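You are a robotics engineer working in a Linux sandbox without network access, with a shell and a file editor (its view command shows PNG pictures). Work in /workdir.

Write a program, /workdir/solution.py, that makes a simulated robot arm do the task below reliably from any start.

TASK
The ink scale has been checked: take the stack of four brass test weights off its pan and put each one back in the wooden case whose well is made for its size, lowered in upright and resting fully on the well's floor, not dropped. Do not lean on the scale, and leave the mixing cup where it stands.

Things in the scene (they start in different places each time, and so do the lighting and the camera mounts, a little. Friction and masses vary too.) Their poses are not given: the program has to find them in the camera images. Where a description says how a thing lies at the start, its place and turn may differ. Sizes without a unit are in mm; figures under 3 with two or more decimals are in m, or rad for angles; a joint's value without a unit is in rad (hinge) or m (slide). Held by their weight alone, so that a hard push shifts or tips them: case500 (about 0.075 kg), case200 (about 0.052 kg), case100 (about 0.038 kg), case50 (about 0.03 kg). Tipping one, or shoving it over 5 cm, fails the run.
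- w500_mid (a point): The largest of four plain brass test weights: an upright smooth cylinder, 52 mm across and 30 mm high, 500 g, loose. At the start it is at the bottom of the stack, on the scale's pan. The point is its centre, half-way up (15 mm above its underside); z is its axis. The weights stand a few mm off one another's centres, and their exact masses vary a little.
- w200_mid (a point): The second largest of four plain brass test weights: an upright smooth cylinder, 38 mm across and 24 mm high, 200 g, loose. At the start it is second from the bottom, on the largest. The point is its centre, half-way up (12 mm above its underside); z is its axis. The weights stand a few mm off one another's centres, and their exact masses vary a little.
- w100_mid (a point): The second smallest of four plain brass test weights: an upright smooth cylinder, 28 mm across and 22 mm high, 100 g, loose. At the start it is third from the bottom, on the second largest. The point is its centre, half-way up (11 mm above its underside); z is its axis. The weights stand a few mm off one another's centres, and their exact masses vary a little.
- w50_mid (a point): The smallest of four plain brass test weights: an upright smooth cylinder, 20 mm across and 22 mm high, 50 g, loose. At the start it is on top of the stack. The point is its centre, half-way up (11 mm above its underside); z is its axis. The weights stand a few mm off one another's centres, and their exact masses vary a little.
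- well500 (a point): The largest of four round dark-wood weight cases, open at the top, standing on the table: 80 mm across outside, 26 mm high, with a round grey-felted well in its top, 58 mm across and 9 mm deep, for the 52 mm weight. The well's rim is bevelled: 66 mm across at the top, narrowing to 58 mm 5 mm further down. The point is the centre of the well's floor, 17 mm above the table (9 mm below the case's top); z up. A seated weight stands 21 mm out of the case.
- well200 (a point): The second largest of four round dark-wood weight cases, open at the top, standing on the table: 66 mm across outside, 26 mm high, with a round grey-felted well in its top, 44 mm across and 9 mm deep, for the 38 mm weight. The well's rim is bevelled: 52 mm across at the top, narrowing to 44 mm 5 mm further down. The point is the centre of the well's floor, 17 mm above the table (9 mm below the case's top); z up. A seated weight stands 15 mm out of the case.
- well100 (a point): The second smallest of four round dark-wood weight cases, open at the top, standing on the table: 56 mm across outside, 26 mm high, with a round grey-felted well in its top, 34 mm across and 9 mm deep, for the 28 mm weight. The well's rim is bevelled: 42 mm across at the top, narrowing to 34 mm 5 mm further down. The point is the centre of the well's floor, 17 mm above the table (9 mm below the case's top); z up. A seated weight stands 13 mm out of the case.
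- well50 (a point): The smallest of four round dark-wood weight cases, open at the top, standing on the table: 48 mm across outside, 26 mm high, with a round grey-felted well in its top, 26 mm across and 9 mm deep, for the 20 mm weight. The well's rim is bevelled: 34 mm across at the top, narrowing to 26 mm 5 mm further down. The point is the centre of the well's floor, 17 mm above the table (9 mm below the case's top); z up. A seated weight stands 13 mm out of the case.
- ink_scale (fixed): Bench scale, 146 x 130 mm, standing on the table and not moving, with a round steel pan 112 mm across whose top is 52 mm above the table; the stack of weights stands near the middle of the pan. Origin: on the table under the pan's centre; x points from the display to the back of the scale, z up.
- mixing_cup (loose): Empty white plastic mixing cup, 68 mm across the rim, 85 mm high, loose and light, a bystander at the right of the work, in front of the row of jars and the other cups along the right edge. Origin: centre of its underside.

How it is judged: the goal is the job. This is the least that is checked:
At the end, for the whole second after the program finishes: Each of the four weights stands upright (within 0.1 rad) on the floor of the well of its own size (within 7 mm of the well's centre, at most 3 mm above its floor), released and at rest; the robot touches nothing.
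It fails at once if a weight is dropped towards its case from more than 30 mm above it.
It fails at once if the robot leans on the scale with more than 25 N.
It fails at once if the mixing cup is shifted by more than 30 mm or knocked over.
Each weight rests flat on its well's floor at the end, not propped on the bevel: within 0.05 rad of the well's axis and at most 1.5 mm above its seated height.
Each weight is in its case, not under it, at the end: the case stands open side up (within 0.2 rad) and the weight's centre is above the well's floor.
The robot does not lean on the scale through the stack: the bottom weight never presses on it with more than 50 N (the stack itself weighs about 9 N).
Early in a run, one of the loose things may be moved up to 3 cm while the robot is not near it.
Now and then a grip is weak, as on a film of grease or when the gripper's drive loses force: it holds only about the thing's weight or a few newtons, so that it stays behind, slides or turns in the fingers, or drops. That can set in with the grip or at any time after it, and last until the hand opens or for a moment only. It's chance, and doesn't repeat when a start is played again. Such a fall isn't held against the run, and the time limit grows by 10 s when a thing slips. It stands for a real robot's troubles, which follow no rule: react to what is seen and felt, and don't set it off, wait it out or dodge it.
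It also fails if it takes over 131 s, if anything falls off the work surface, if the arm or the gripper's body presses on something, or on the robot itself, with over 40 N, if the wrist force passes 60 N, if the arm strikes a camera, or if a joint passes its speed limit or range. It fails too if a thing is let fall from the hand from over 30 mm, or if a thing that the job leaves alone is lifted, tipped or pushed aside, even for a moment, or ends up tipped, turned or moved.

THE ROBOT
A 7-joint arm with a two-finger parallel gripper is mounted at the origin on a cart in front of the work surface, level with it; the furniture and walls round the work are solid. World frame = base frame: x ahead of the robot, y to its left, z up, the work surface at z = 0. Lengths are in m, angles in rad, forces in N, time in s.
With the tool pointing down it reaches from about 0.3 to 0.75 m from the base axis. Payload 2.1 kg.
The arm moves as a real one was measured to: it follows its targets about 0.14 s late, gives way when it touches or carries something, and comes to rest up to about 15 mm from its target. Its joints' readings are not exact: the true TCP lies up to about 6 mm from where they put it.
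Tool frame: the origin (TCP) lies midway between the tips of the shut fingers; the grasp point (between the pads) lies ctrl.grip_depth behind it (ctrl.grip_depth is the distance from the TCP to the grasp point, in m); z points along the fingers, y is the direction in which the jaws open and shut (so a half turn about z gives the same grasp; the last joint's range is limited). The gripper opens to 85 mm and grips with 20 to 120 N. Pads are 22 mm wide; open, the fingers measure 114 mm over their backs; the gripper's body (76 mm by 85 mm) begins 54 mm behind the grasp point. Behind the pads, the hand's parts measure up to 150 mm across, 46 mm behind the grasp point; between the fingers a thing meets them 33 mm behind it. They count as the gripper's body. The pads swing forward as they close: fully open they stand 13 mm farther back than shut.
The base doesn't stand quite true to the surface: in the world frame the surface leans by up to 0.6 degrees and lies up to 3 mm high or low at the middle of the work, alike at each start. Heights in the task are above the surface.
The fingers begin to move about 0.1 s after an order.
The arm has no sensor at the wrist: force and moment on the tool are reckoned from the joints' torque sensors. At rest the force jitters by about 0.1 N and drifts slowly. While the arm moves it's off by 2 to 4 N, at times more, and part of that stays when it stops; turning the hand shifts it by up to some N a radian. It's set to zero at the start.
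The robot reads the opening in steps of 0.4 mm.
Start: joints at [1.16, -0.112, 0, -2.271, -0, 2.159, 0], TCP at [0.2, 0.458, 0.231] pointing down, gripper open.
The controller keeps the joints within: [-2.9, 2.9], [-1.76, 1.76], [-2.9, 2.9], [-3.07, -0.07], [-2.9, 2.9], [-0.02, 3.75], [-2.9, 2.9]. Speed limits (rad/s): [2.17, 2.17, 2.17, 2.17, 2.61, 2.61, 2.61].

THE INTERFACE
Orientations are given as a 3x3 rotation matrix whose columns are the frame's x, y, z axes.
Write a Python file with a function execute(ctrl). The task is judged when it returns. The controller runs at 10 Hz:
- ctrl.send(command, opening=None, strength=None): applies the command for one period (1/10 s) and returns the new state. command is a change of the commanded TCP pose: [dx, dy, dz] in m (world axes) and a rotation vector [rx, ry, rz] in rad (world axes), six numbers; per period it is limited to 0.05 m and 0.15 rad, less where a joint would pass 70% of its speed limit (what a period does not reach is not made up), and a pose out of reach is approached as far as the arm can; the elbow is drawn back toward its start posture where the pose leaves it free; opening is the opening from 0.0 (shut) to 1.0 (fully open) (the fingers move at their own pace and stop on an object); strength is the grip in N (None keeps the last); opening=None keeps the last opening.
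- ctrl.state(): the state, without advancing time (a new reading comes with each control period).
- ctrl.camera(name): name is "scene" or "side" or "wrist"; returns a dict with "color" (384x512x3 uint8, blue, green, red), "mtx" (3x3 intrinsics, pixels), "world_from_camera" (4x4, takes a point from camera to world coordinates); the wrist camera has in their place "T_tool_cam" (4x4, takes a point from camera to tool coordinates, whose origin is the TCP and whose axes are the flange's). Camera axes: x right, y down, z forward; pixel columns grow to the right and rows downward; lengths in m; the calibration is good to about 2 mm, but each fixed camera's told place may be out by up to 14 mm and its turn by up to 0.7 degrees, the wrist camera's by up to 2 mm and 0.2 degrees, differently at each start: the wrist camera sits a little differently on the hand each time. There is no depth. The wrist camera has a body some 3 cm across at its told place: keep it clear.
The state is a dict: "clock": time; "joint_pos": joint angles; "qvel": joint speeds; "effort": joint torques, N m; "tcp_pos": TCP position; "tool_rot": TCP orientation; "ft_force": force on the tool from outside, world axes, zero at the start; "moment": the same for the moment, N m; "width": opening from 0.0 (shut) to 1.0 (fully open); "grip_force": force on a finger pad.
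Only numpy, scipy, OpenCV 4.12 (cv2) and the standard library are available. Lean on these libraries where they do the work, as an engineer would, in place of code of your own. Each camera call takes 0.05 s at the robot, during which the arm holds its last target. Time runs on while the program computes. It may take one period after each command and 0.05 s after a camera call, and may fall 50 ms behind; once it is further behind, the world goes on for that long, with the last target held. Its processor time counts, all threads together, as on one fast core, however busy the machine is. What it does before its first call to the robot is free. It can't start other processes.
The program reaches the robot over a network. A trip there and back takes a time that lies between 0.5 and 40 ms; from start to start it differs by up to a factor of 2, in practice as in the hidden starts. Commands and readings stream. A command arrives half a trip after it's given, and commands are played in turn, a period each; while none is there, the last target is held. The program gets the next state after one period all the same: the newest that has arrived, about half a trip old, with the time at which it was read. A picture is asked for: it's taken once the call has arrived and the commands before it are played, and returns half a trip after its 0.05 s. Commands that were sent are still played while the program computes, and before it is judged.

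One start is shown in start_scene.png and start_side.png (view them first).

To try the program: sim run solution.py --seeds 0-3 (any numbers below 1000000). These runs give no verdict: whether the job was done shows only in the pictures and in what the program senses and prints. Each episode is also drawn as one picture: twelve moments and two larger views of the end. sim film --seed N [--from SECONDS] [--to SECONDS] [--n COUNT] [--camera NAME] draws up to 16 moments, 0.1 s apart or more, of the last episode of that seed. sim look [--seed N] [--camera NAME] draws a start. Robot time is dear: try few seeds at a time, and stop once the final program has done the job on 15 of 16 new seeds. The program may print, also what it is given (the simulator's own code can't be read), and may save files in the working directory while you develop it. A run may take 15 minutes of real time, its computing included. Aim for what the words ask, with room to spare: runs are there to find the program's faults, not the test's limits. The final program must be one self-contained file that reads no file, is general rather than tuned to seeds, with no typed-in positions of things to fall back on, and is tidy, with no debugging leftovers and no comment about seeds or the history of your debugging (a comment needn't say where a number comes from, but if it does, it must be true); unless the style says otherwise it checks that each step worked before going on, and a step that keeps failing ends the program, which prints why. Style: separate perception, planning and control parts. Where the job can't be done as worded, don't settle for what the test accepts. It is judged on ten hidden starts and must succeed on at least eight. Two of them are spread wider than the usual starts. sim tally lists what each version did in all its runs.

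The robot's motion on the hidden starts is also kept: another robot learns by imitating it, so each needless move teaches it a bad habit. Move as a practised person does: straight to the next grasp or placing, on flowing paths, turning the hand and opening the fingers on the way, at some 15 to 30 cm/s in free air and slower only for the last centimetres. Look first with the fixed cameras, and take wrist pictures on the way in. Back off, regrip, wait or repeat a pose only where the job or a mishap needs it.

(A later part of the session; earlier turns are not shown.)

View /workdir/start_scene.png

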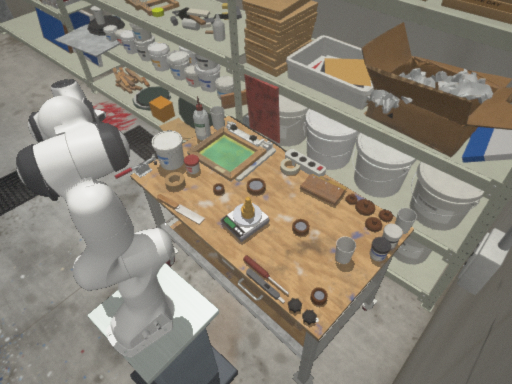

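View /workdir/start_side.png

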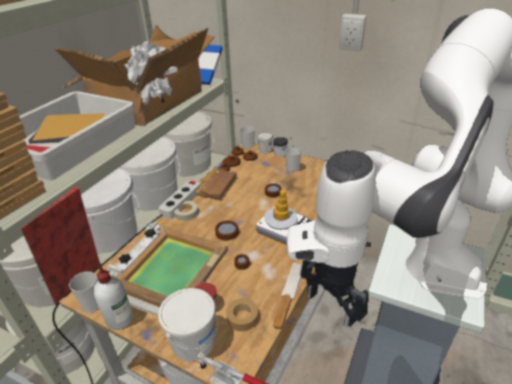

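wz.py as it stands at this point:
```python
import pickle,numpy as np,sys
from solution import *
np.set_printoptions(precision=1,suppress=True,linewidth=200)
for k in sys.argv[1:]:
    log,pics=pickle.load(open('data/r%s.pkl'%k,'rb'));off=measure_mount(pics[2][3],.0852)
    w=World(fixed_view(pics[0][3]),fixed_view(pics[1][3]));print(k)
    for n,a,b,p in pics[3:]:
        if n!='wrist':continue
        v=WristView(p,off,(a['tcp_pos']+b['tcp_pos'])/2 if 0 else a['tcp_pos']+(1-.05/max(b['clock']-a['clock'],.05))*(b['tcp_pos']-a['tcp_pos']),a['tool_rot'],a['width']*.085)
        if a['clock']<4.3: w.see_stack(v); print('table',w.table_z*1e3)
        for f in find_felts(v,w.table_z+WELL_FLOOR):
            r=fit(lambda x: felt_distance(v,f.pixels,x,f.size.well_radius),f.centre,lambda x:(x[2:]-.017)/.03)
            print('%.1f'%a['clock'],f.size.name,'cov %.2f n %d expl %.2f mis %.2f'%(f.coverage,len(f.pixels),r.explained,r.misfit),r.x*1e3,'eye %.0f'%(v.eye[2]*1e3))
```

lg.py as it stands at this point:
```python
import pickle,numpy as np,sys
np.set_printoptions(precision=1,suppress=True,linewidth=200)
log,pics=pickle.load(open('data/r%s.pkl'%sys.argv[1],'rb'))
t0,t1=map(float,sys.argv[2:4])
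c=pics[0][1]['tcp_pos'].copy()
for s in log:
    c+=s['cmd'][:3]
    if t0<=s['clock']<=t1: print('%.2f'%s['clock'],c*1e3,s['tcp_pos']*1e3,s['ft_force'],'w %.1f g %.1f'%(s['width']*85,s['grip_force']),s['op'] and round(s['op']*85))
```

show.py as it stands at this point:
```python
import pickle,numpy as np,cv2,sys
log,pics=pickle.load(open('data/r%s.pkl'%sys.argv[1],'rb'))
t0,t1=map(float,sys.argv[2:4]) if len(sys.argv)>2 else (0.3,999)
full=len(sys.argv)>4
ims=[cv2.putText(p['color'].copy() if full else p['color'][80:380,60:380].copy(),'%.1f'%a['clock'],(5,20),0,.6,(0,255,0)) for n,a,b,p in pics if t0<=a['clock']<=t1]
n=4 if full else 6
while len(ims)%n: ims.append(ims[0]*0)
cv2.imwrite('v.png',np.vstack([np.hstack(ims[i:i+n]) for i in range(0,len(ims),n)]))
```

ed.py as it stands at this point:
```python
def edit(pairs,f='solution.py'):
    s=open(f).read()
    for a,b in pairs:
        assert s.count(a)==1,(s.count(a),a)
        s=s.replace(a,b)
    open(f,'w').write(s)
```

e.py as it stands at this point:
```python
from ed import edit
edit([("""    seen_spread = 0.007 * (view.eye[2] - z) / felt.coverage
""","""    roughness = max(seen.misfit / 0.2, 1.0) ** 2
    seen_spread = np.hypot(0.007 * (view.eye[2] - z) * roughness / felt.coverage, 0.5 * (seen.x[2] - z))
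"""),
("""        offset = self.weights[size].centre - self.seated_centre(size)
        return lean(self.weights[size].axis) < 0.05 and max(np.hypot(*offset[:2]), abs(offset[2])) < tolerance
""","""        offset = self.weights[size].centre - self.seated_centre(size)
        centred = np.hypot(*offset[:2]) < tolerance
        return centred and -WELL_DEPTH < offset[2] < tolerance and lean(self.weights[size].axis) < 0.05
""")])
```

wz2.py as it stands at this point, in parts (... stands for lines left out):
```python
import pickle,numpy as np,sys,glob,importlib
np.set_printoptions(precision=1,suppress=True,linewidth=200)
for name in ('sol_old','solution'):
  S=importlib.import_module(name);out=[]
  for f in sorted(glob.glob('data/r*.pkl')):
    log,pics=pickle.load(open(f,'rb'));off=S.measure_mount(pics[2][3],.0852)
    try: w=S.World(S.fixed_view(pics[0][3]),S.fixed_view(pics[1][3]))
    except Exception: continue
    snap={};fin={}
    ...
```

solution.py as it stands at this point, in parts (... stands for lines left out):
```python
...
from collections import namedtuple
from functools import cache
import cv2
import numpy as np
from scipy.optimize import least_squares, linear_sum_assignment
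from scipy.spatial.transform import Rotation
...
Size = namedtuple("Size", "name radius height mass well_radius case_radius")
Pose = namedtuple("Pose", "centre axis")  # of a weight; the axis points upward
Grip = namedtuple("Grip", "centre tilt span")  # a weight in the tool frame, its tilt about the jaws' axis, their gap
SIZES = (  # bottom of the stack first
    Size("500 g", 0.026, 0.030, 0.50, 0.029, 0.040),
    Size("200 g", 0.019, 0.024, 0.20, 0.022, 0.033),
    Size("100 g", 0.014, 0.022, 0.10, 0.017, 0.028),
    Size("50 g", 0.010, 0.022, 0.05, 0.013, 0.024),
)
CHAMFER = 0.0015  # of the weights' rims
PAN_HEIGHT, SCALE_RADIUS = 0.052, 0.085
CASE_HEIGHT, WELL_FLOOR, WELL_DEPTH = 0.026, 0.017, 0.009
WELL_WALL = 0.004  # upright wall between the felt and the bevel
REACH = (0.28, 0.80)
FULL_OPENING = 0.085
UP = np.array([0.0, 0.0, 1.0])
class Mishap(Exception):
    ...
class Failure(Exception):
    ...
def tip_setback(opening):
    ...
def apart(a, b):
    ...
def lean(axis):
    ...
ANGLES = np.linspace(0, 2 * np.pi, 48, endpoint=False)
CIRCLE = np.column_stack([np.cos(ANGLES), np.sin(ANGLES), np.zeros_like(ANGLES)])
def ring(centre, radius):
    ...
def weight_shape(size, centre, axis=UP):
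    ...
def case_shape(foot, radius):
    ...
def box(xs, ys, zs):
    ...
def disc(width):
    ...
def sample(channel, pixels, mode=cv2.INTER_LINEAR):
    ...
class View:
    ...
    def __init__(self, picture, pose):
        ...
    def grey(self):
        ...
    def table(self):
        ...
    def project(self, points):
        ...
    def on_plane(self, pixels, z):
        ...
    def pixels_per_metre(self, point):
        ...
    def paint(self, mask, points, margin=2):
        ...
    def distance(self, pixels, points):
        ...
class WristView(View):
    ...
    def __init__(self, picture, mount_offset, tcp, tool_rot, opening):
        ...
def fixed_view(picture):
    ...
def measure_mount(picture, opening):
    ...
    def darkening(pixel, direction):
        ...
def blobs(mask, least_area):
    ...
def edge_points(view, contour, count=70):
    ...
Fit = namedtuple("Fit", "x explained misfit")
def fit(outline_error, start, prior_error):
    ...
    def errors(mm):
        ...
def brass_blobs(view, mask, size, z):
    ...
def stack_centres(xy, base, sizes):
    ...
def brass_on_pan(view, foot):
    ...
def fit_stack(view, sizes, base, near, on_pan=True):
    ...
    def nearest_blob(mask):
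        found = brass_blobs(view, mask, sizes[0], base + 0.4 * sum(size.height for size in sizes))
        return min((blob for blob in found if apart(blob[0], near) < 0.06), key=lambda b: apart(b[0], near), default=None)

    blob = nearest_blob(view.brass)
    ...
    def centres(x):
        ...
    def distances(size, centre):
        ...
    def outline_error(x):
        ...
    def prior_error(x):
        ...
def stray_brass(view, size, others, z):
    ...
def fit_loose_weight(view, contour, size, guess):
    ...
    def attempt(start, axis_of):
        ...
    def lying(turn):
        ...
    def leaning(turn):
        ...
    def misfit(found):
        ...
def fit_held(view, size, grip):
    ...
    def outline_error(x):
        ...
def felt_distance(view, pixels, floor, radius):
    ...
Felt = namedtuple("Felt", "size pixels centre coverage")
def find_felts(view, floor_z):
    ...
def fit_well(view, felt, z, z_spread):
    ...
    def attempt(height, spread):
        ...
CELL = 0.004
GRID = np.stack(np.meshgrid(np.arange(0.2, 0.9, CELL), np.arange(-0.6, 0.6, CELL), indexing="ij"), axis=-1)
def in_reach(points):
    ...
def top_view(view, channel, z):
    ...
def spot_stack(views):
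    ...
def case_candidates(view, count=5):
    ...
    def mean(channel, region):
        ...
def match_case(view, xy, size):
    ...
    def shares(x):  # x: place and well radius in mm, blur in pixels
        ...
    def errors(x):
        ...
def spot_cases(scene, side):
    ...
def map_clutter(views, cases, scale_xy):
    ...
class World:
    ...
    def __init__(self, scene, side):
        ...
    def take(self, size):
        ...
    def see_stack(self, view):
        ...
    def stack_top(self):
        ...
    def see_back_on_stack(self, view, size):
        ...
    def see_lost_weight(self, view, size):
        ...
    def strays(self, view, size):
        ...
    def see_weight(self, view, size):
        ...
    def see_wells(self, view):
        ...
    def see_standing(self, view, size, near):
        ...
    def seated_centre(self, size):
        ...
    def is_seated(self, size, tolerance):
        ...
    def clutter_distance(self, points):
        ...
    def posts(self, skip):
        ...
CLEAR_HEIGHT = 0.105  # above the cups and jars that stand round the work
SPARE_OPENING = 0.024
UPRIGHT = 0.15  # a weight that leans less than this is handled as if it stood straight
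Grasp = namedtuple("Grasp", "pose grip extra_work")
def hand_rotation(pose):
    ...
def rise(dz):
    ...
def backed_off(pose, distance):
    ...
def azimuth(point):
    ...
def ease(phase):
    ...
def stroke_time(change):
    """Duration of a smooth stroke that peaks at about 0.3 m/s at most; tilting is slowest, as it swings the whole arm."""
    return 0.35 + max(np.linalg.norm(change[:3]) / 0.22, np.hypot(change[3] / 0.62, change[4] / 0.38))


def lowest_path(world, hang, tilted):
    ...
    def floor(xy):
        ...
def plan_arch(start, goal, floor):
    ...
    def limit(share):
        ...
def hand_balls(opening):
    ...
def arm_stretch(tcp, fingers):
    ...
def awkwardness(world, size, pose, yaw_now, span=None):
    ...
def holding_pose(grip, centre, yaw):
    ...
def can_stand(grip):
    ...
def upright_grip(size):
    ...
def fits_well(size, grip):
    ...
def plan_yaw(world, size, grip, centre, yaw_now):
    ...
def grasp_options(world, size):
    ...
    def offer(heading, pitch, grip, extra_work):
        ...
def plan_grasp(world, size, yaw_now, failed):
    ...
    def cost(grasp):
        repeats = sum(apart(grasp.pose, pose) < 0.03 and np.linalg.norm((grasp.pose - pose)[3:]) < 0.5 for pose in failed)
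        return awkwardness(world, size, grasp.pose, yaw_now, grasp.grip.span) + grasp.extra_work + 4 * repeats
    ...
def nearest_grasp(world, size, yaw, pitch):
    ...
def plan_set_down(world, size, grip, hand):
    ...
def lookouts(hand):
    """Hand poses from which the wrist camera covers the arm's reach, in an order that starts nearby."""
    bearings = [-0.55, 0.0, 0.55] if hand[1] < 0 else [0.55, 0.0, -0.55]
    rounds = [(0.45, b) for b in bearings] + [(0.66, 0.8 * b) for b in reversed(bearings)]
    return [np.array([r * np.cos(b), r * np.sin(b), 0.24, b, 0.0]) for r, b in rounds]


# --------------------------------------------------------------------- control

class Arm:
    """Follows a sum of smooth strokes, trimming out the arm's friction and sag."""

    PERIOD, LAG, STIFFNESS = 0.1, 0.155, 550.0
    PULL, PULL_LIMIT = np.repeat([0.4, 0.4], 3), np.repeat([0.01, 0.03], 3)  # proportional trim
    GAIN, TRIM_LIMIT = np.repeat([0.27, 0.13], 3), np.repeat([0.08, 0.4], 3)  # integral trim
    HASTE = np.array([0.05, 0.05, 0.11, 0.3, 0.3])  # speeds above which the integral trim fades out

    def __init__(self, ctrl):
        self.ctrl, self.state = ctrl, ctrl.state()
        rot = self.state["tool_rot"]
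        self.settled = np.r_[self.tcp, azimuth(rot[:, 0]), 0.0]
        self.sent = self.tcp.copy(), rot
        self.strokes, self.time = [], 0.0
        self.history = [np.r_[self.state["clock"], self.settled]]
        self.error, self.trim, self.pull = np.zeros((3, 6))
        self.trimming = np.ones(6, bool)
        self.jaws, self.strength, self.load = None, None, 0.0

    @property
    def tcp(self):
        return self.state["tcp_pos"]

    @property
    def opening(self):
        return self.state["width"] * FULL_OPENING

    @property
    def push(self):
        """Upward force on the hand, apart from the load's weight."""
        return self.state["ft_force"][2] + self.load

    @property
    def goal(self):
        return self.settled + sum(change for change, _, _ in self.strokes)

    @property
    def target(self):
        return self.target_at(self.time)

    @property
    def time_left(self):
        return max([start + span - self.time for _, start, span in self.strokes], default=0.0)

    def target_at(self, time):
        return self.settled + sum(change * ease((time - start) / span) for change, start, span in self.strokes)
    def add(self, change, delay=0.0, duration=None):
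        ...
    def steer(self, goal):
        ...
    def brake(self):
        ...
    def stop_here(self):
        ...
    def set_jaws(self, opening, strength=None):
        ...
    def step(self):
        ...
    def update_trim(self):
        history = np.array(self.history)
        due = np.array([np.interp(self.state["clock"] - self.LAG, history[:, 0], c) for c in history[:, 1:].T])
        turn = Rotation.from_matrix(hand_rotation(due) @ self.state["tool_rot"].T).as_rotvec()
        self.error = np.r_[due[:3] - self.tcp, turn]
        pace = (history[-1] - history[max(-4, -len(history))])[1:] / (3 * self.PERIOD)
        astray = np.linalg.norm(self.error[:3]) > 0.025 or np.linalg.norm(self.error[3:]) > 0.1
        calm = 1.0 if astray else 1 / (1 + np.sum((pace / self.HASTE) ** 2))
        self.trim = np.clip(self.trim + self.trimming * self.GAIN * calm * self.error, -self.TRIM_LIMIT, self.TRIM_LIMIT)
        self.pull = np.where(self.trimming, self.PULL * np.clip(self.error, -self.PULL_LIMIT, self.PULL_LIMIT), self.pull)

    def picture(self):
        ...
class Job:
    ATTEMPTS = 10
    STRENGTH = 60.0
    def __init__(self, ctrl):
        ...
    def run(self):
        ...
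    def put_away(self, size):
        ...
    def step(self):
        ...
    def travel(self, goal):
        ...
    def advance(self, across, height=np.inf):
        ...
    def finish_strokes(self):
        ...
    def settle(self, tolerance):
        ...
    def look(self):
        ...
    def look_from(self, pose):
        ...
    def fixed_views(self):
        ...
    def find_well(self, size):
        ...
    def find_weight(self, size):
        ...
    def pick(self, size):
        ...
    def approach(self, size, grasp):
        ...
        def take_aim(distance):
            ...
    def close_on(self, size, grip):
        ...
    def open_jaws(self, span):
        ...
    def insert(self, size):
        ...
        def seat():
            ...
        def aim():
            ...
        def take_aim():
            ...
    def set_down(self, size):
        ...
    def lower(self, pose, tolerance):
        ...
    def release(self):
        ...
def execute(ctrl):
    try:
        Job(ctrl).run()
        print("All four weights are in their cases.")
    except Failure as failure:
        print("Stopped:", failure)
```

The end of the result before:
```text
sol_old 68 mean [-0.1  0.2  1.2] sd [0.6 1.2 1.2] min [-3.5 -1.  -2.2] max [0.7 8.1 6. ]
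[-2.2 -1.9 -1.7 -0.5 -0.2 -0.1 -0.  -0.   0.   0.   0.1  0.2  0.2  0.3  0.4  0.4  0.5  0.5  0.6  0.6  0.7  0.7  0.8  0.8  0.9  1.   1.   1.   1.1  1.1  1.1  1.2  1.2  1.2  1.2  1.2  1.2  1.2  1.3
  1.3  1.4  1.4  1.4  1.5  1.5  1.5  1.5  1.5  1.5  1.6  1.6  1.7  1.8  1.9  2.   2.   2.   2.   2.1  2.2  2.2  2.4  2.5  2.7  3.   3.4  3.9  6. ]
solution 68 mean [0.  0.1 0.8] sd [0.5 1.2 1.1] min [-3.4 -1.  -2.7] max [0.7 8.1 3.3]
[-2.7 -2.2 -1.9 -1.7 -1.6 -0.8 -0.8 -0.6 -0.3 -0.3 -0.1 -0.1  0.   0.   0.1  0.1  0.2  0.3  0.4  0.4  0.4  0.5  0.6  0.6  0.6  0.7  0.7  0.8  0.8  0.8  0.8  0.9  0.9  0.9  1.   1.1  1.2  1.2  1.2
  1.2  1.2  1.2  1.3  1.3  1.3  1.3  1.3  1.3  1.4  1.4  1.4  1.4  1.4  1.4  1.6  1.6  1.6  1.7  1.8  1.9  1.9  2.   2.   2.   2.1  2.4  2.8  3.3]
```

```bash
cd /workdir && sed -i "s/^    out+=/    [print(f,s.name,(snap[s]-fin[s])*1e3) for s in fin if S.apart(snap[s],fin[s])>.0017]\n    out+=/; s/('sol_old','solution')/('solution',)/" wz2.py && python wz2.py; ls -lt data | head -30; python -m pyflakes solution.py; awk 'length>120{print FILENAME": "FNR" "length}' solution.py
```

```text
data/r64761.pkl 50 g [-3.4  8.1  2.8]
data/r72594.pkl 100 g [ 0.1  5.  -1.9]
solution 68 mean [0.  0.1 0.8] sd [0.5 1.2 1.1] min [-3.4 -1.  -2.7] max [0.7 8.1 3.3]
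[-2.7 -2.2 -1.9 -1.7 -1.6 -0.8 -0.8 -0.6 -0.3 -0.3 -0.1 -0.1  0.   0.   0.1  0.1  0.2  0.3  0.4  0.4  0.4  0.5  0.6  0.6  0.6  0.7  0.7  0.8  0.8  0.8  0.8  0.9  0.9  0.9  1.   1.1  1.2  1.2  1.2
  1.2  1.2  1.2  1.3  1.3  1.3  1.3  1.3  1.3  1.4  1.4  1.4  1.4  1.4  1.4  1.6  1.6  1.6  1.7  1.8  1.9  1.9  2.   2.   2.   2.1  2.4  2.8  3.3]
total 404260
-rw-r--r-- 1 agent agent 16742961 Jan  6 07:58 r45974.pkl
-rw-r--r-- 1 agent agent 16758954 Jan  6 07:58 r62989.pkl
-rw-r--r-- 1 agent agent 16754292 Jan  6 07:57 r66303.pkl
-rw-r--r-- 1 agent agent 16744293 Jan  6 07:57 r80729.pkl
-rw-r--r-- 1 agent agent 20937460 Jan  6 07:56 r53347.pkl
-rw-r--r-- 1 agent agent 17356930 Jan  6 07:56 r86683.pkl
-rw-r--r-- 1 agent agent 16762950 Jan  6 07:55 r58317.pkl
-rw-r--r-- 1 agent agent 16741629 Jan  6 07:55 r71704.pkl
-rw-r--r-- 1 agent agent 24661207 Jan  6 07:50 r66389.pkl
-rw-r--r-- 1 agent agent 28313008 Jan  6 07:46 r62107.pkl
-rw-r--r-- 1 agent agent 25337114 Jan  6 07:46 r64761.pkl
-rw-r--r-- 1 agent agent 16748289 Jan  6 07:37 r50499.pkl
-rw-r--r-- 1 agent agent 19128214 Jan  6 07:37 r79432.pkl
-rw-r--r-- 1 agent agent 18529572 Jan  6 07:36 r75546.pkl
-rw-r--r-- 1 agent agent 16746291 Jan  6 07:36 r73748.pkl
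-rw-r--r-- 1 agent agent 21501470 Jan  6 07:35 r81492.pkl
-rw-r--r-- 1 agent agent 16749621 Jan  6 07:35 r78662.pkl
-rw-r--r-- 1 agent agent 18535566 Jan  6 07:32 r72594.pkl
-rw-r--r-- 1 agent agent 19724858 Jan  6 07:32 r60408.pkl
-rw-r--r-- 1 agent agent  6657289 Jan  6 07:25 r54663.pkl
-rw-r--r-- 1 agent agent  6652627 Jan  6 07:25 r45609.pkl
-rw-r--r-- 1 agent agent      232 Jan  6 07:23 par.npy
-rw-r--r-- 1 agent agent 16757574 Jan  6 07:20 r45770.pkl
-rw-r--r-- 1 agent agent 15527367 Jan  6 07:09 ex.pkl
-rw-r--r-- 1 agent agent  1771319 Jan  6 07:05 s001.pkl
-rw-r--r-- 1 agent agent  1771319 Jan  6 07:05 s000.pkl
solution.py: 266 122
solution.py: 677 122
solution.py: 810 122
solution.py: 935 121
solution.py: 936 122
```

```bash
cd /workdir && python wz.py 72594 | grep '100 g'; python lg.py 72594 12 22 | awk 'NR%3==0'
```

```text
13.2 100 g cov 0.33 n 75 expl 1.00 mis 0.12 [ 709.8 -109.8   20.1] eye 263
13.8 100 g cov 0.13 n 63 expl 1.00 mis 0.15 [ 708.8 -109.    21.7] eye 199
16.0 100 g cov 0.42 n 41 expl 1.00 mis 0.22 [ 709.4 -114.    21.9] eye 197
12.25 [547.7 -26.  138.9] [512.1 -11.  144. ] [-2.9 -0.8 -1. ] w 25.5 g 59.2 0.0
12.55 [617.4 -65.7 134.5] [572.  -46.7 141.7] [-2.4 -1.1 -1. ] w 25.5 g 59.2 0.0
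12.85 [672.9 -98.4 138.3] [638.3 -85.9 135.1] [-1.5 -2.  -0.4] w 25.5 g 59.2 0.0
13.20 [ 698.8 -112.6   98.9] [ 682.3 -111.6  122.4] [-2.3 -1.4  0.2] w 25.5 g 59.2 0.0
13.56 [ 708.6 -110.2   62.9] [ 693.  -114.1   69.8] [-1.3 -1.5 -1.5] w 25.5 g 59.2 0.0
13.91 [ 716.3 -108.3   57.8] [ 707.1 -110.    58. ] [-1.6 -2.1 -1.6] w 25.5 g 59.2 0.0
14.21 [ 715.1 -108.6   43.6] [ 707.2 -108.6   48.4] [-1.2 -0.8 -0.4] w 25.5 g 59.2 0.0
14.51 [ 718.4 -109.9   44.3] [ 708.9 -108.8   40.2] [-1.4 -1.9 -0.9] w 25.5 g 59.2 0.0
14.81 [ 716.4 -110.9   36.8] [ 710.3 -108.5   39.3] [-2.5 -1.6 -0.7] w 25.5 g 59.2 0.0
15.11 [ 715.8 -111.9   29.3] [ 710.1 -108.9   30.9] [-3.  -1.2  1.4] w 25.5 g 60.4 0.0
15.41 [ 715.2 -112.1   30.5] [ 710.4 -109.    30.2] [-3.  -1.   4.3] w 25.5 g 61.5 48
15.71 [ 714.7 -112.7   45.5] [ 711.  -109.4   30.6] [-2.5 -1.7  0.3] w 47.9 g 0.0 48
16.01 [ 709.1 -110.8   88.5] [ 716.8 -111.    56.4] [-2.  -2.5 -0.9] w 47.9 g 0.0 48
16.36 [ 700.5 -108.7  112.3] [ 715.  -109.8   97. ] [-0.9 -1.6 -1.2] w 60.8 g 0.0 62
16.66 [657.4 -86.7 139.7] [ 698.9 -100.7  118.7] [ 0.8 -2.4 -0.6] w 62.0 g 0.0 62
16.96 [590.2 -52.5 136.3] [644.1 -70.9 135.1] [ 1.1 -1.7 -0.4] w 62.0 g 0.0 62
17.26 [525.1 -19.8 138.9] [570.7 -32.  128.1] [-0.9 -1.7 -1.5] w 62.0 g 0.0 62
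17.61 [482.4   5.6 136.5] [507.   -3.  133.9] [-0.4 -2.5 -0. ] w 62.0 g 0.0 62
17.96 [477.8   9.3 132.3] [481.4  10.9 129.3] [-0.5 -1.9  0.3] w 62.0 g 0.0 62
18.31 [478.7   7.4 110.2] [478.2  10.7 121.7] [-1.7 -0.8  1. ] w 62.0 g 0.0 62
18.61 [482.8   6.3  92.1] [478.1   9.7  99.9] [-1.2 -1.3  0.4] w 62.0 g 0.0 62
18.91 [486.4   7.   99.2] [479.1   8.9  91.7] [-1.8 -0.3 -0.4] w 62.0 g 0.0 62
19.21 [482.8   7.3  98.3] [483.5   8.8  94.7] [-2.4 -1.1 -0.9] w 49.0 g 0.0 0.0
19.51 [480.1   7.4 111.6] [483.    9.4  95.3] [-0.6 -1.4 -2.5] w 35.4 g 60.1 0.0
19.81 [483.3 -10.8 136.1] [483.1   4.1 111.1] [-1.4 -0.5 -3.3] w 35.4 g 60.1 0.0
20.11 [489.4 -63.8 131.5] [486.6 -29.3 126.9] [-1.4  0.5 -2.2] w 35.4 g 60.1 0.0
20.41 [ 503.9 -137.   129.6] [490.5 -98.2 128.8] [-2.4 -1.  -2.3] w 35.4 g 60.1 0.0
20.71 [ 515.6 -221.5  129.3] [ 502.5 -180.8  127.9] [-1.4 -0.1 -2.5] w 35.4 g 60.1 0.0
21.01 [ 527.5 -299.3  129.7] [ 512.7 -264.   127.7] [-1.2 -0.2 -1.6] w 35.4 g 60.1 0.0
21.37 [ 535.6 -358.2  129.8] [ 524.2 -339.4  125.8] [-0.9 -1.  -2.6] w 35.4 g 60.1 0.0
21.67 [ 539.  -396.   105.5] [ 529.7 -380.3  120. ] [-0.8 -0.5  0.4] w 35.4 g 60.1 0.0
```

```bash
cd /workdir && python show.py 72594 12.8 16.2 full
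```

View /workdir/v.png

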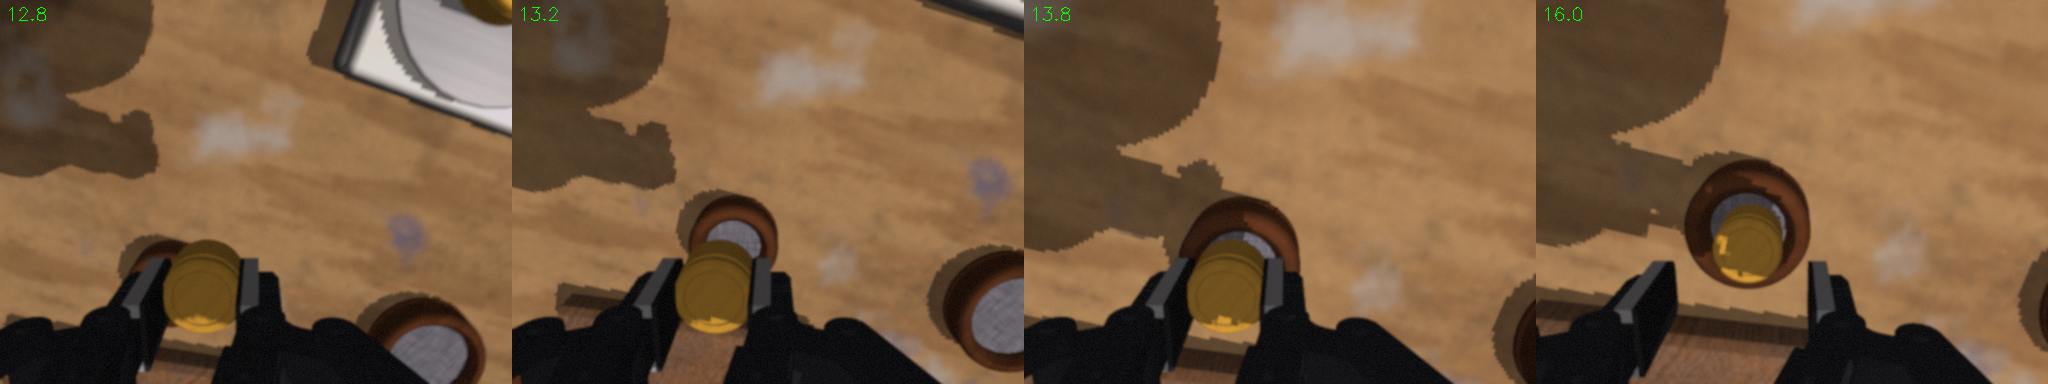

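```bash
cd /workdir && cat > e.py <<'E'
from ed import edit
edit([
("""        found = brass_blobs(view, mask, sizes[0], base + 0.4 * sum(size.height for size in sizes))
        return min((blob for blob in found if apart(blob[0], near) < 0.06), key=lambda b: apart(b[0], near), default=None)
""","""        found = brass_blobs(view, mask, sizes[0], base + 0.4 * sum(size.height for size in sizes))
        nearby = [blob for blob in found if apart(blob[0], near) < 0.06]
        return min(nearby, key=lambda blob: apart(blob[0], near), default=None)
"""),
("Duration of a smooth stroke that peaks at about 0.3 m/s at most; tilting is slowest, as it swings the whole arm.",
 "Duration of a smooth stroke that peaks at about 0.3 m/s; tilting is slowest, as it swings the whole arm."),
("""        repeats = sum(apart(grasp.pose, pose) < 0.03 and np.linalg.norm((grasp.pose - pose)[3:]) < 0.5 for pose in failed)
""","""        repeats = sum(apart(grasp.pose, pose) < 0.03 and np.hypot(*(grasp.pose - pose)[3:]) < 0.5 for pose in failed)
"""),
("""        self.trim = np.clip(self.trim + self.trimming * self.GAIN * calm * self.error, -self.TRIM_LIMIT, self.TRIM_LIMIT)
        self.pull = np.where(self.trimming, self.PULL * np.clip(self.error, -self.PULL_LIMIT, self.PULL_LIMIT), self.pull)
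""","""        trim = np.clip(self.trim + self.GAIN * calm * self.error, -self.TRIM_LIMIT, self.TRIM_LIMIT)
        pull = self.PULL * np.clip(self.error, -self.PULL_LIMIT, self.PULL_LIMIT)
        self.trim, self.pull = np.where(self.trimming, trim, self.trim), np.where(self.trimming, pull, self.pull)
"""),
("""    @property
    def time_left(self):
        return max([start + span - self.time for _, start, span in self.strokes], default=0.0)

""",""),
("    except Failure as failure:\n        print(\"Stopped:\", failure)","    except (Failure, Mishap) as reason:\n        print(\"Stopped:\", reason)"),
])
E
grep -n time_left solution.py; python e.py; python - <<'E'
import re,ast,collections
s=open('/workdir/solution.py').read()
c=collections.Counter(re.findall(r'[A-Za-z_]\w*',s))
for n in ast.walk(ast.parse(s)):
    nm=n.name if isinstance(n,(ast.FunctionDef,ast.ClassDef)) else n.id if isinstance(n,ast.Name) and isinstance(n.ctx,ast.Store) else n.attr if isinstance(n,ast.Attribute) and isinstance(n.ctx,ast.Store) else n.arg if isinstance(n,ast.arg) else None
    if nm and c[nm]<2: print(nm,n.lineno)
E
awk 'length>120{print FNR}' solution.py; sim run solution.py --seeds 200-203
```

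```text
885:    def time_left(self):
execute 1260
seed 200: ran (31.03 s, 0.28 s of it while the program computed)
  peaks (forces smoothed over 0.04 s; joint_speed as a share of its limit): {'wrist_N': 11.68, 'joint_speed': 0.42}
  printed:
    All four weights are in their cases.
seed 201: ran (32.2 s, 0.26 s of it while the program computed)
  peaks (forces smoothed over 0.04 s; joint_speed as a share of its limit): {'wrist_N': 10.17, 'joint_speed': 0.4}
  printed:
    All four weights are in their cases.
seed 202: ran (31.97 s, 0.24 s of it while the program computed)
  peaks (forces smoothed over 0.04 s; joint_speed as a share of its limit): {'wrist_N': 11.16, 'joint_speed': 0.5}
  printed:
    All four weights are in their cases.
seed 203: ran (32.25 s, 0.24 s of it while the program computed)
  peaks (forces smoothed over 0.04 s; joint_speed as a share of its limit): {'wrist_N': 11.63, 'joint_speed': 0.48}
  printed:
    All four weights are in their cases.
seed 200 drawn, picture: /workdir/pics/film_31_200.png
seed 201 drawn, picture: /workdir/pics/film_31_201.png
seed 202 drawn, picture: /workdir/pics/film_31_202.png
seed 203 drawn, picture: /workdir/pics/film_31_203.png
4 run
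```

View /workdir/pics/film_31_200.png

```bash
cd /workdir && sim run solution.py --seeds 204-209; python -c "
import cv2;print(cv2.imread('pics/film_31_200.png').shape)"
```

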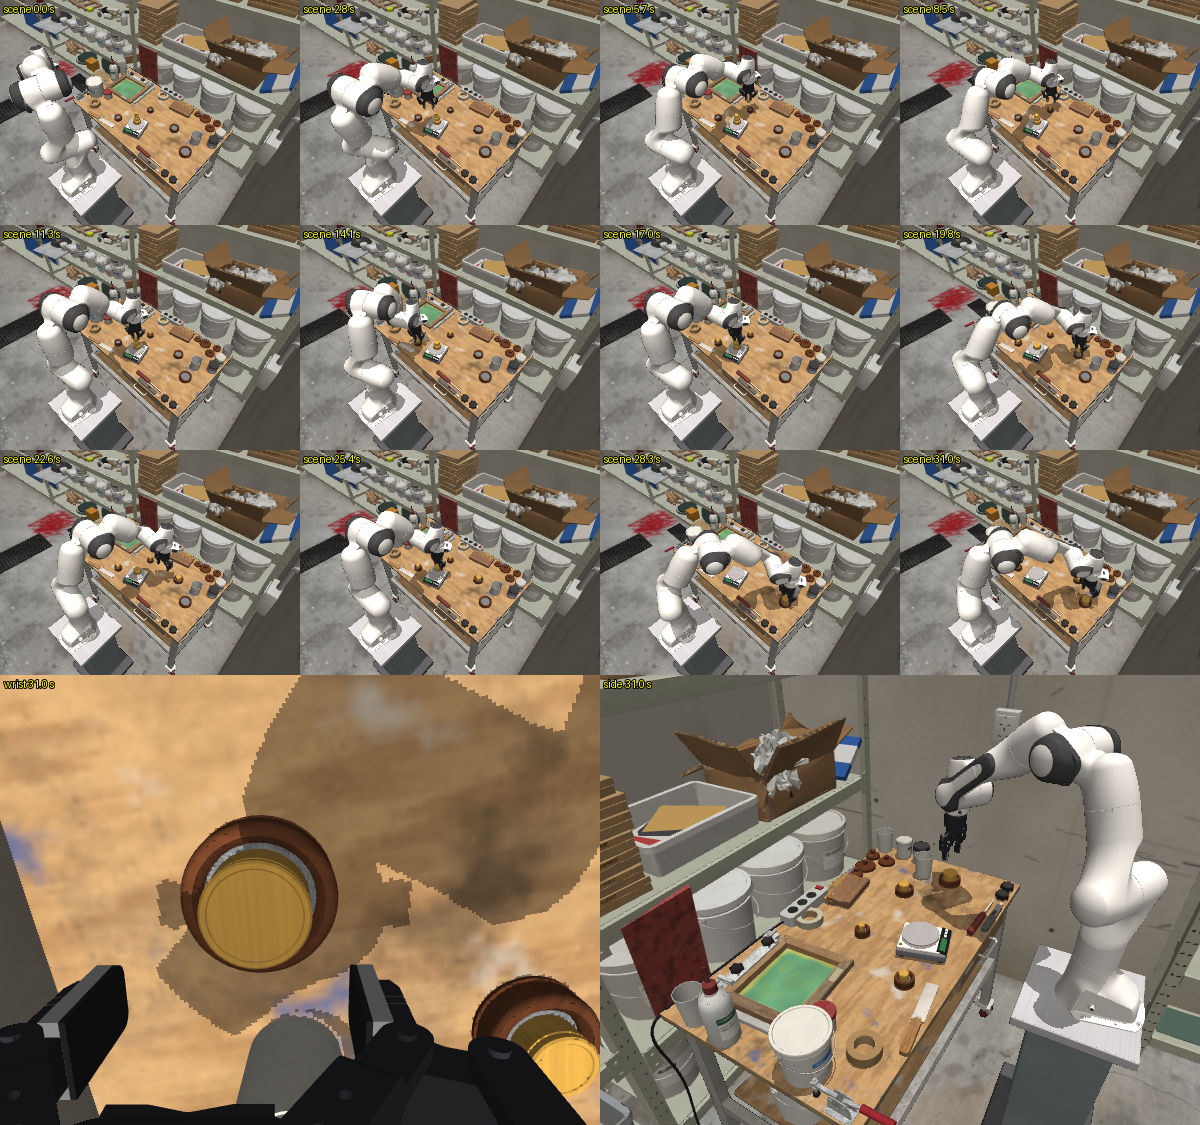

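```text
seed 204: ran (32.57 s, 0.23 s of it while the program computed)
  peaks (forces smoothed over 0.04 s; joint_speed as a share of its limit): {'wrist_N': 11.7, 'joint_speed': 0.39}
  printed:
    All four weights are in their cases.
seed 205: ran (32.78 s, 0.25 s of it while the program computed)
  peaks (forces smoothed over 0.04 s; joint_speed as a share of its limit): {'wrist_N': 10.37, 'joint_speed': 0.45}
  printed:
    All four weights are in their cases.
seed 206: ran (31.62 s, 0.27 s of it while the program computed)
  peaks (forces smoothed over 0.04 s; joint_speed as a share of its limit): {'wrist_N': 9.9, 'joint_speed': 0.34}
  printed:
    All four weights are in their cases.
seed 207: ran (33.25 s, 0.3 s of it while the program computed)
  peaks (forces smoothed over 0.04 s; joint_speed as a share of its limit): {'wrist_N': 10.77, 'joint_speed': 0.43}
  printed:
    All four weights are in their cases.
seed 208: ran (34.23 s, 0.28 s of it while the program computed)
  peaks (forces smoothed over 0.04 s; joint_speed as a share of its limit): {'wrist_N': 9.98, 'joint_speed': 0.47}
  printed:
    All four weights are in their cases.
seed 209: ran (31.82 s, 0.39 s of it while the program computed)
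  peaks (forces smoothed over 0.04 s; joint_speed as a share of its limit): {'wrist_N': 10.5, 'joint_speed': 0.4}
  printed:
    All four weights are in their cases.
seed 204 drawn, picture: /workdir/pics/film_37_204.png
seed 205 drawn, picture: /workdir/pics/film_37_205.png
seed 206 drawn, picture: /workdir/pics/film_37_206.png
seed 207 drawn, picture: /workdir/pics/film_37_207.png
seed 208 drawn, picture: /workdir/pics/film_37_208.png
seed 209 drawn, picture: /workdir/pics/film_37_209.png
6 run
(1125, 1200, 3)
```

```bash
cd /workdir && sim run solution.py --seeds 210-215; python - <<'E'
import cv2,glob,numpy as np
ims=[]
for s in range(200,216):
    im=cv2.imread(sorted(glob.glob(f'pics/film_*_{s}.png'))[-1])
    side=cv2.resize(im[810:1050,790:1060],None,fx=1.6,fy=1.6,interpolation=cv2.INTER_CUBIC)
    wr=cv2.resize(im[675:,:600],(512,384))
    ims.append(cv2.putText(np.hstack([wr,side]),str(s),(400,30),0,1,(0,255,0),2))
for k in (0,1): cv2.imwrite(f'end{k}.png',np.vstack([np.hstack(ims[i:i+2]) for i in range(8*k,8*k+8,2)]))
E
sim tally | tail -3
```

View /workdir/end0.png

View /workdir/end1.png

```text
seed 210: ran (30.38 s, 0.24 s of it while the program computed)
  peaks (forces smoothed over 0.04 s; joint_speed as a share of its limit): {'wrist_N': 11.46, 'joint_speed': 0.45}
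  printed:
    All four weights are in their cases.
seed 211: ran (32.39 s, 0.26 s of it while the program computed)
  peaks (forces smoothed over 0.04 s; joint_speed as a share of its limit): {'wrist_N': 10.19, 'joint_speed': 0.47}
  printed:
    All four weights are in their cases.
seed 212: ran (33.84 s, 0.26 s of it while the program computed)
  peaks (forces smoothed over 0.04 s; joint_speed as a share of its limit): {'wrist_N': 13.32, 'joint_speed': 0.41}
  printed:
    All four weights are in their cases.
seed 213: ran (31.92 s, 0.32 s of it while the program computed)
  peaks (forces smoothed over 0.04 s; joint_speed as a share of its limit): {'wrist_N': 11.51, 'joint_speed': 0.41}
  printed:
    All four weights are in their cases.
seed 214: ran (30.41 s, 0.26 s of it while the program computed)
  peaks (forces smoothed over 0.04 s; joint_speed as a share of its limit): {'wrist_N': 11.19, 'joint_speed': 0.43}
  printed:
    All four weights are in their cases.
seed 215: ran (31.89 s, 0.26 s of it while the program computed)
  peaks (forces smoothed over 0.04 s; joint_speed as a share of its limit): {'wrist_N': 9.94, 'joint_speed': 0.45}
  printed:
    All four weights are in their cases.
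seed 210 drawn, picture: /workdir/pics/film_43_210.png
seed 211 drawn, picture: /workdir/pics/film_43_211.png
seed 212 drawn, picture: /workdir/pics/film_43_212.png
seed 213 drawn, picture: /workdir/pics/film_43_213.png
seed 214 drawn, picture: /workdir/pics/film_43_214.png
seed 215 drawn, picture: /workdir/pics/film_43_215.png
6 run
version 9, devdrop.py: 2 runs, on seeds 15-16; peak wrist force 11 N, highest fall 133 mm, largest shift of a thing to be left alone 0 mm
version 10, dev.py: 8 runs, on seeds 15,100-106; peak wrist force 12 N, highest fall 0 mm, largest shift of a thing to be left alone 0 mm
version 11, solution.py as it stands: 16 runs, on seeds 200-215; peak wrist force 13 N, highest fall 0 mm, largest shift of a thing to be left alone 0 mm
```

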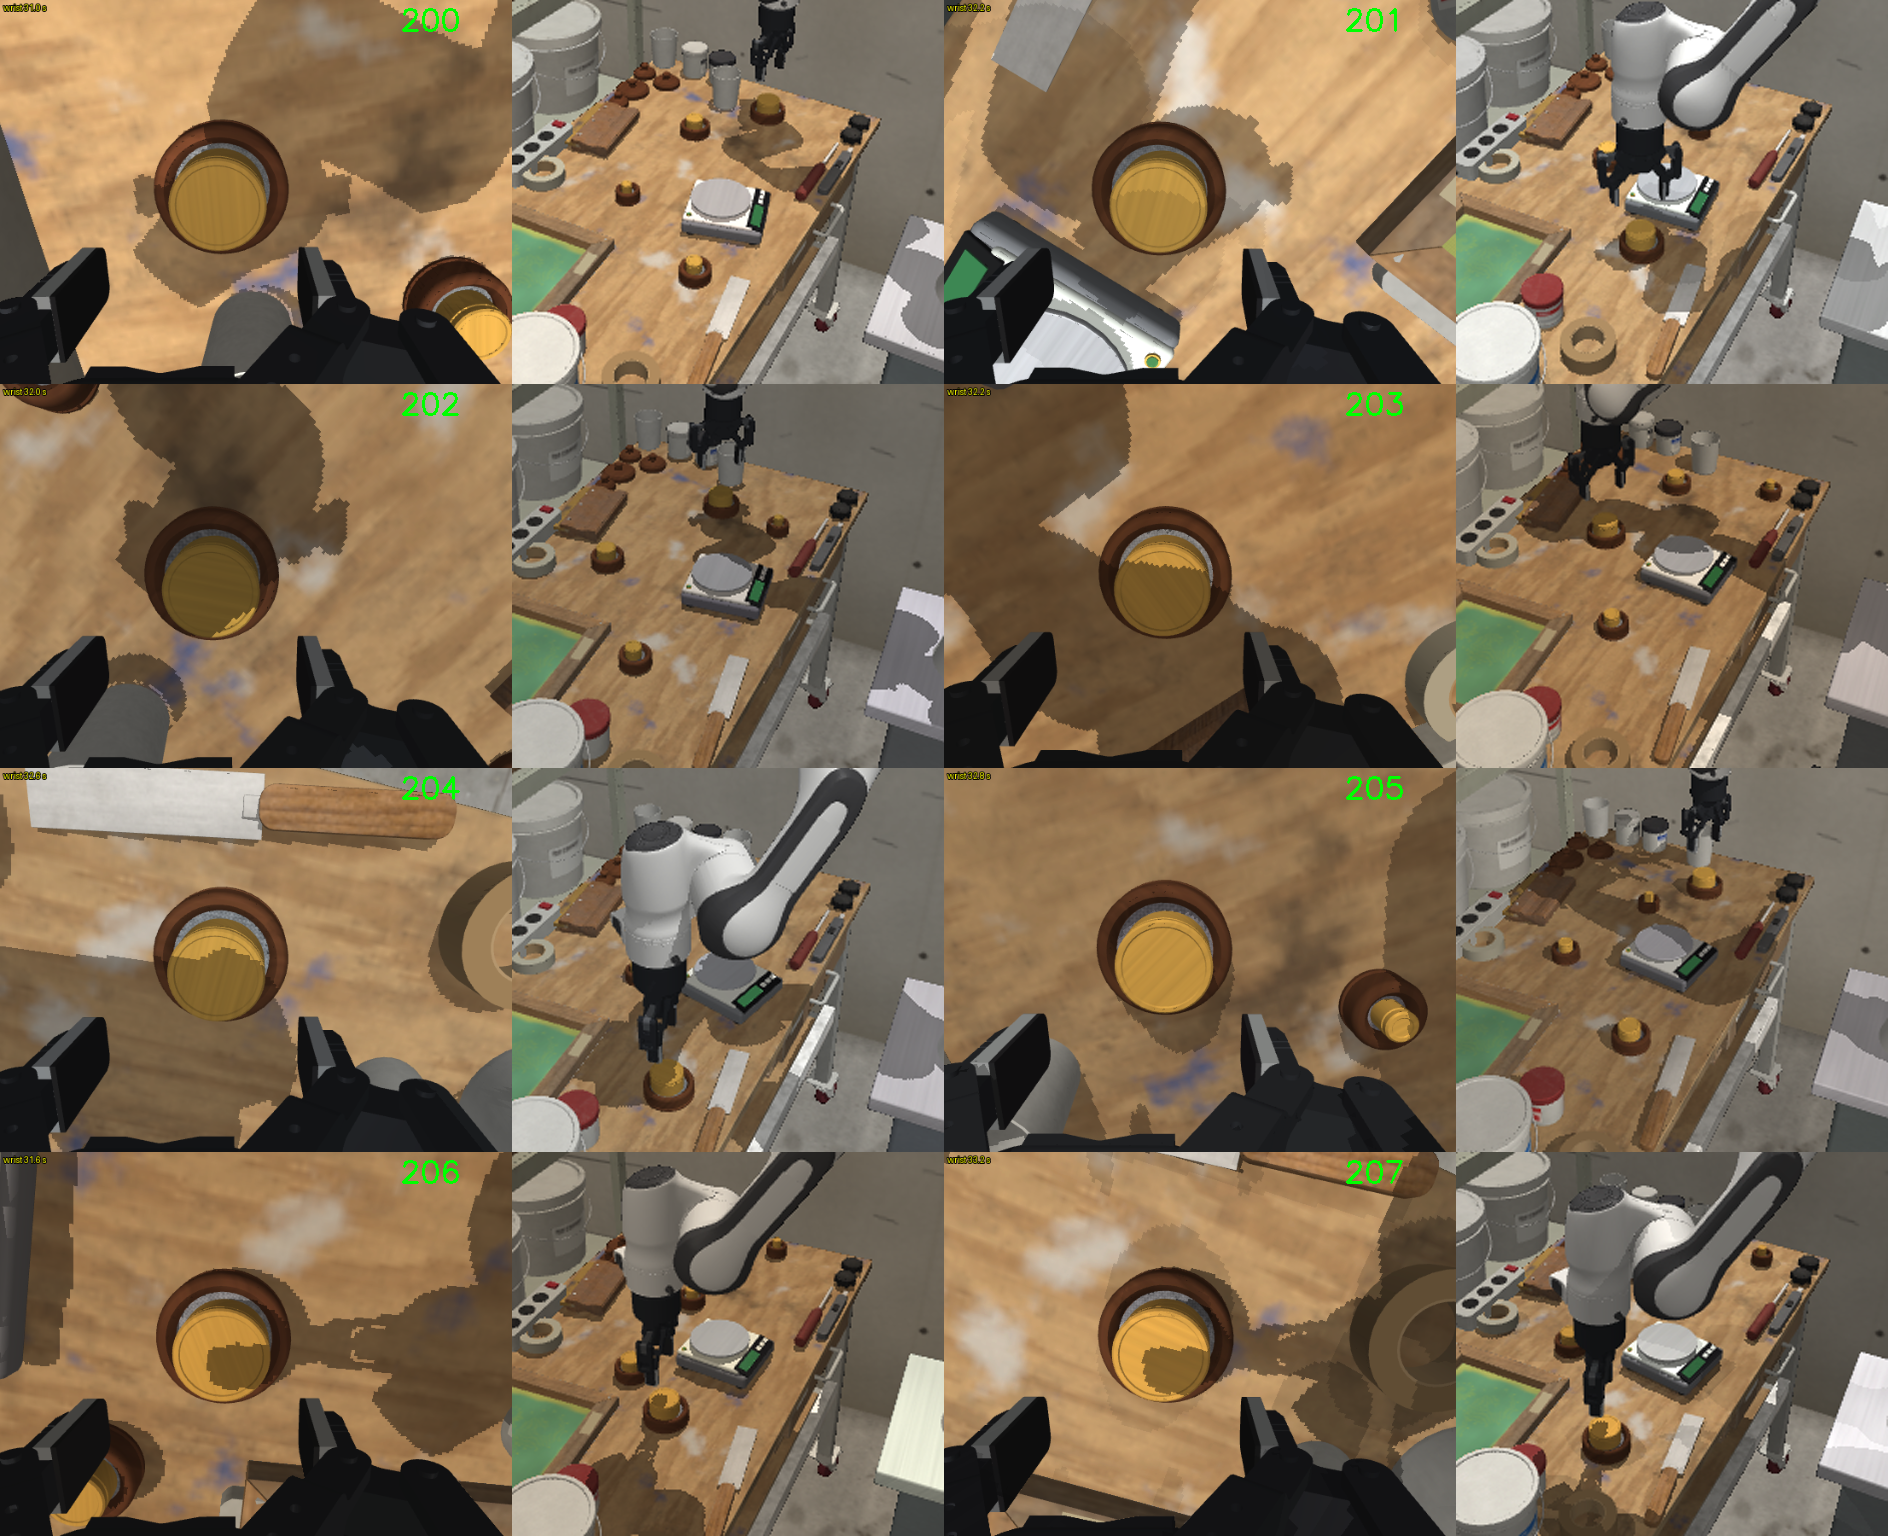

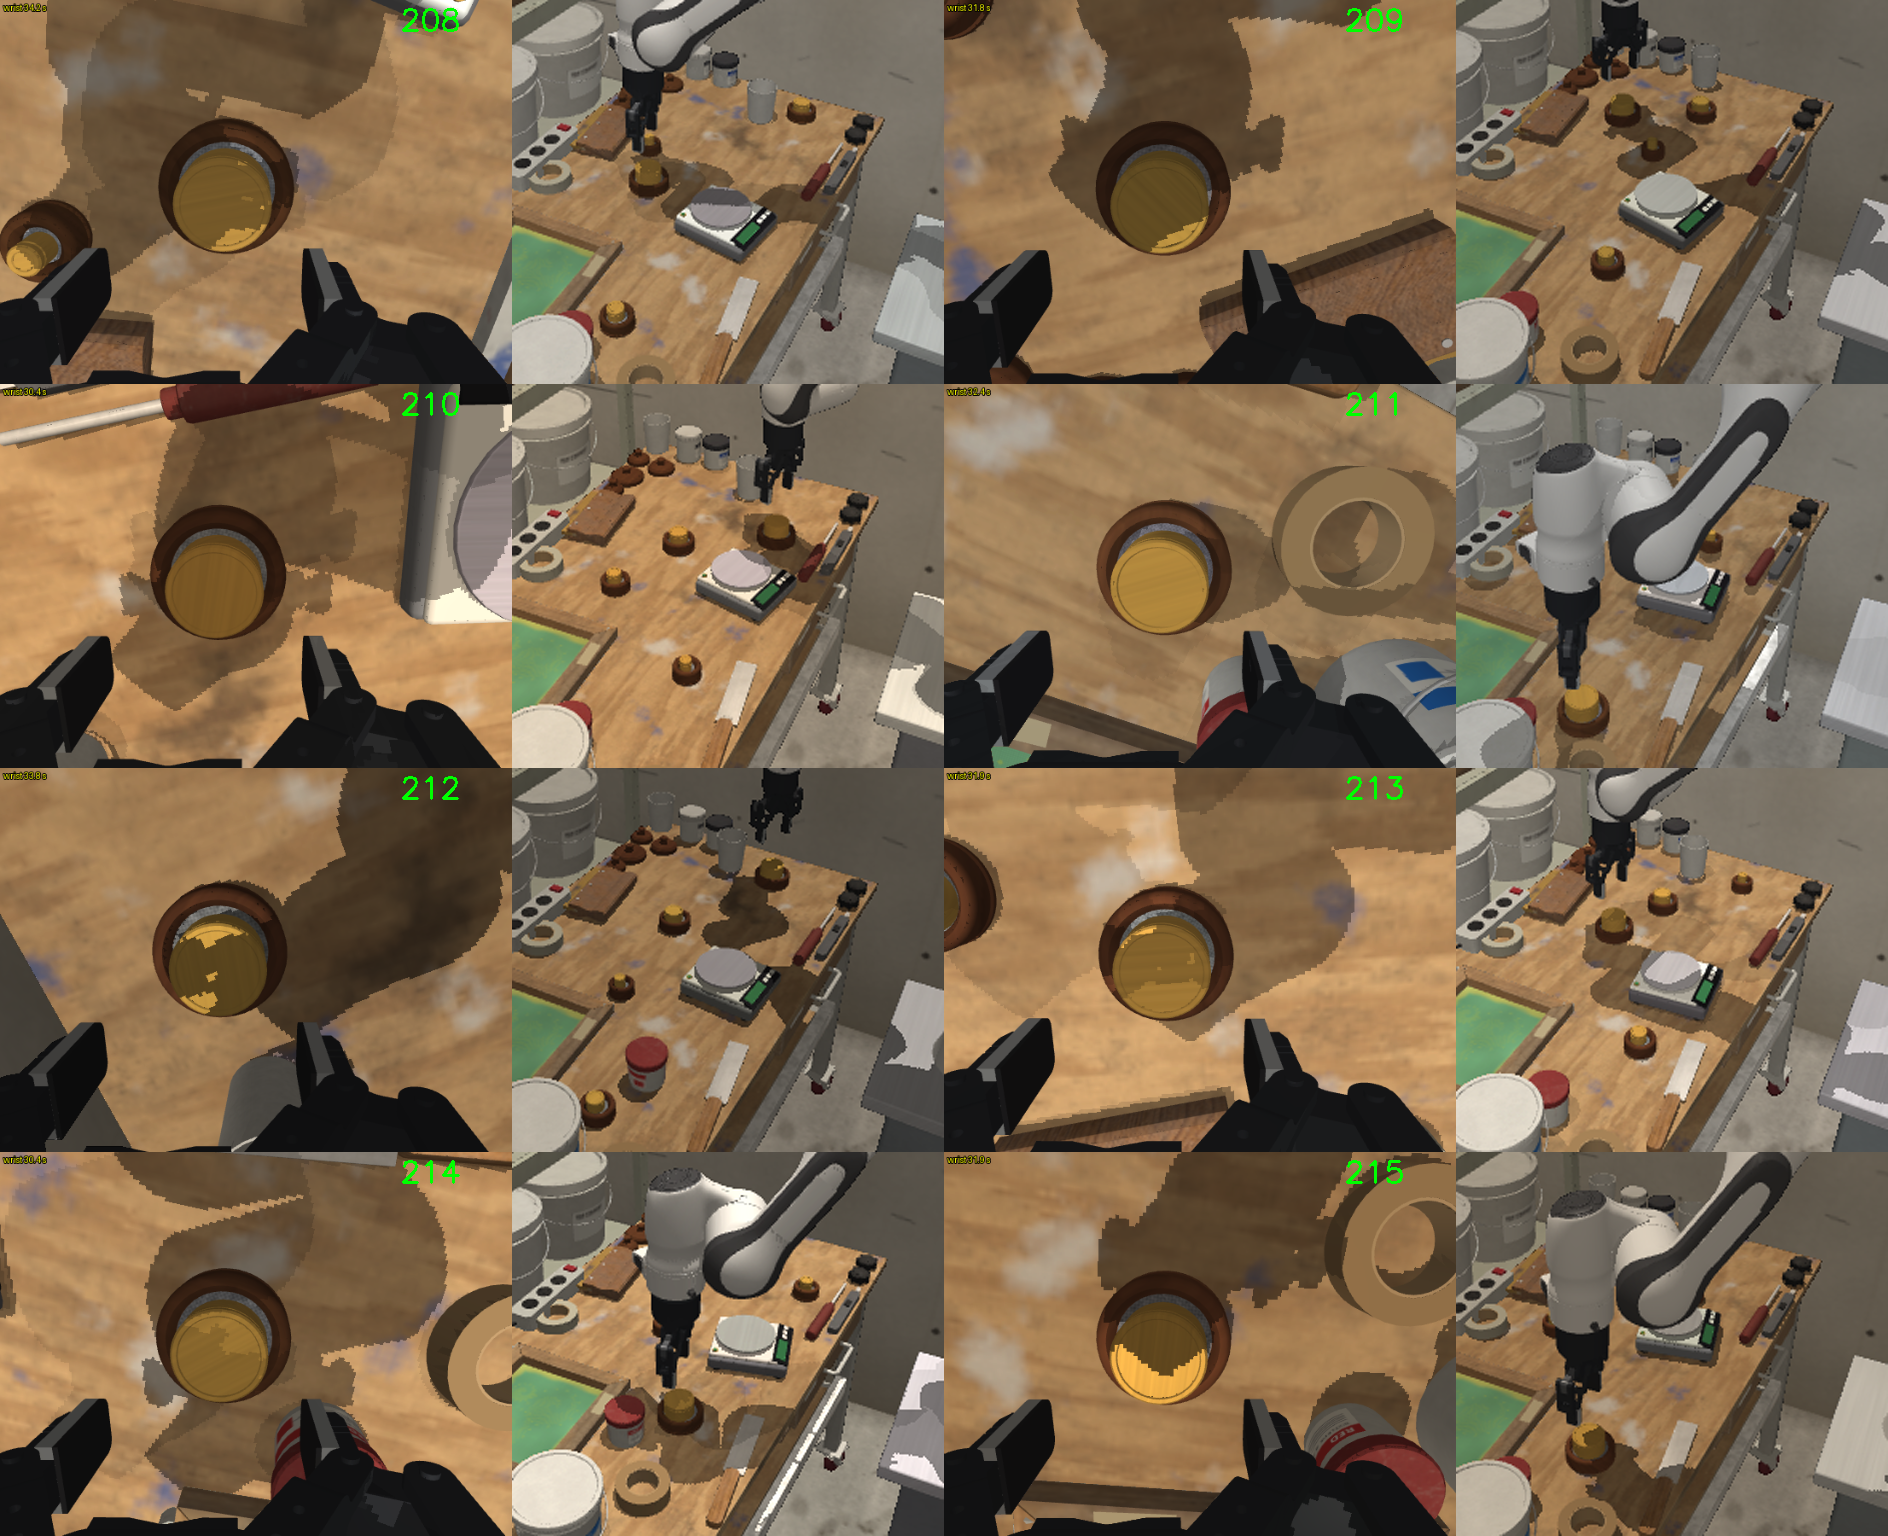

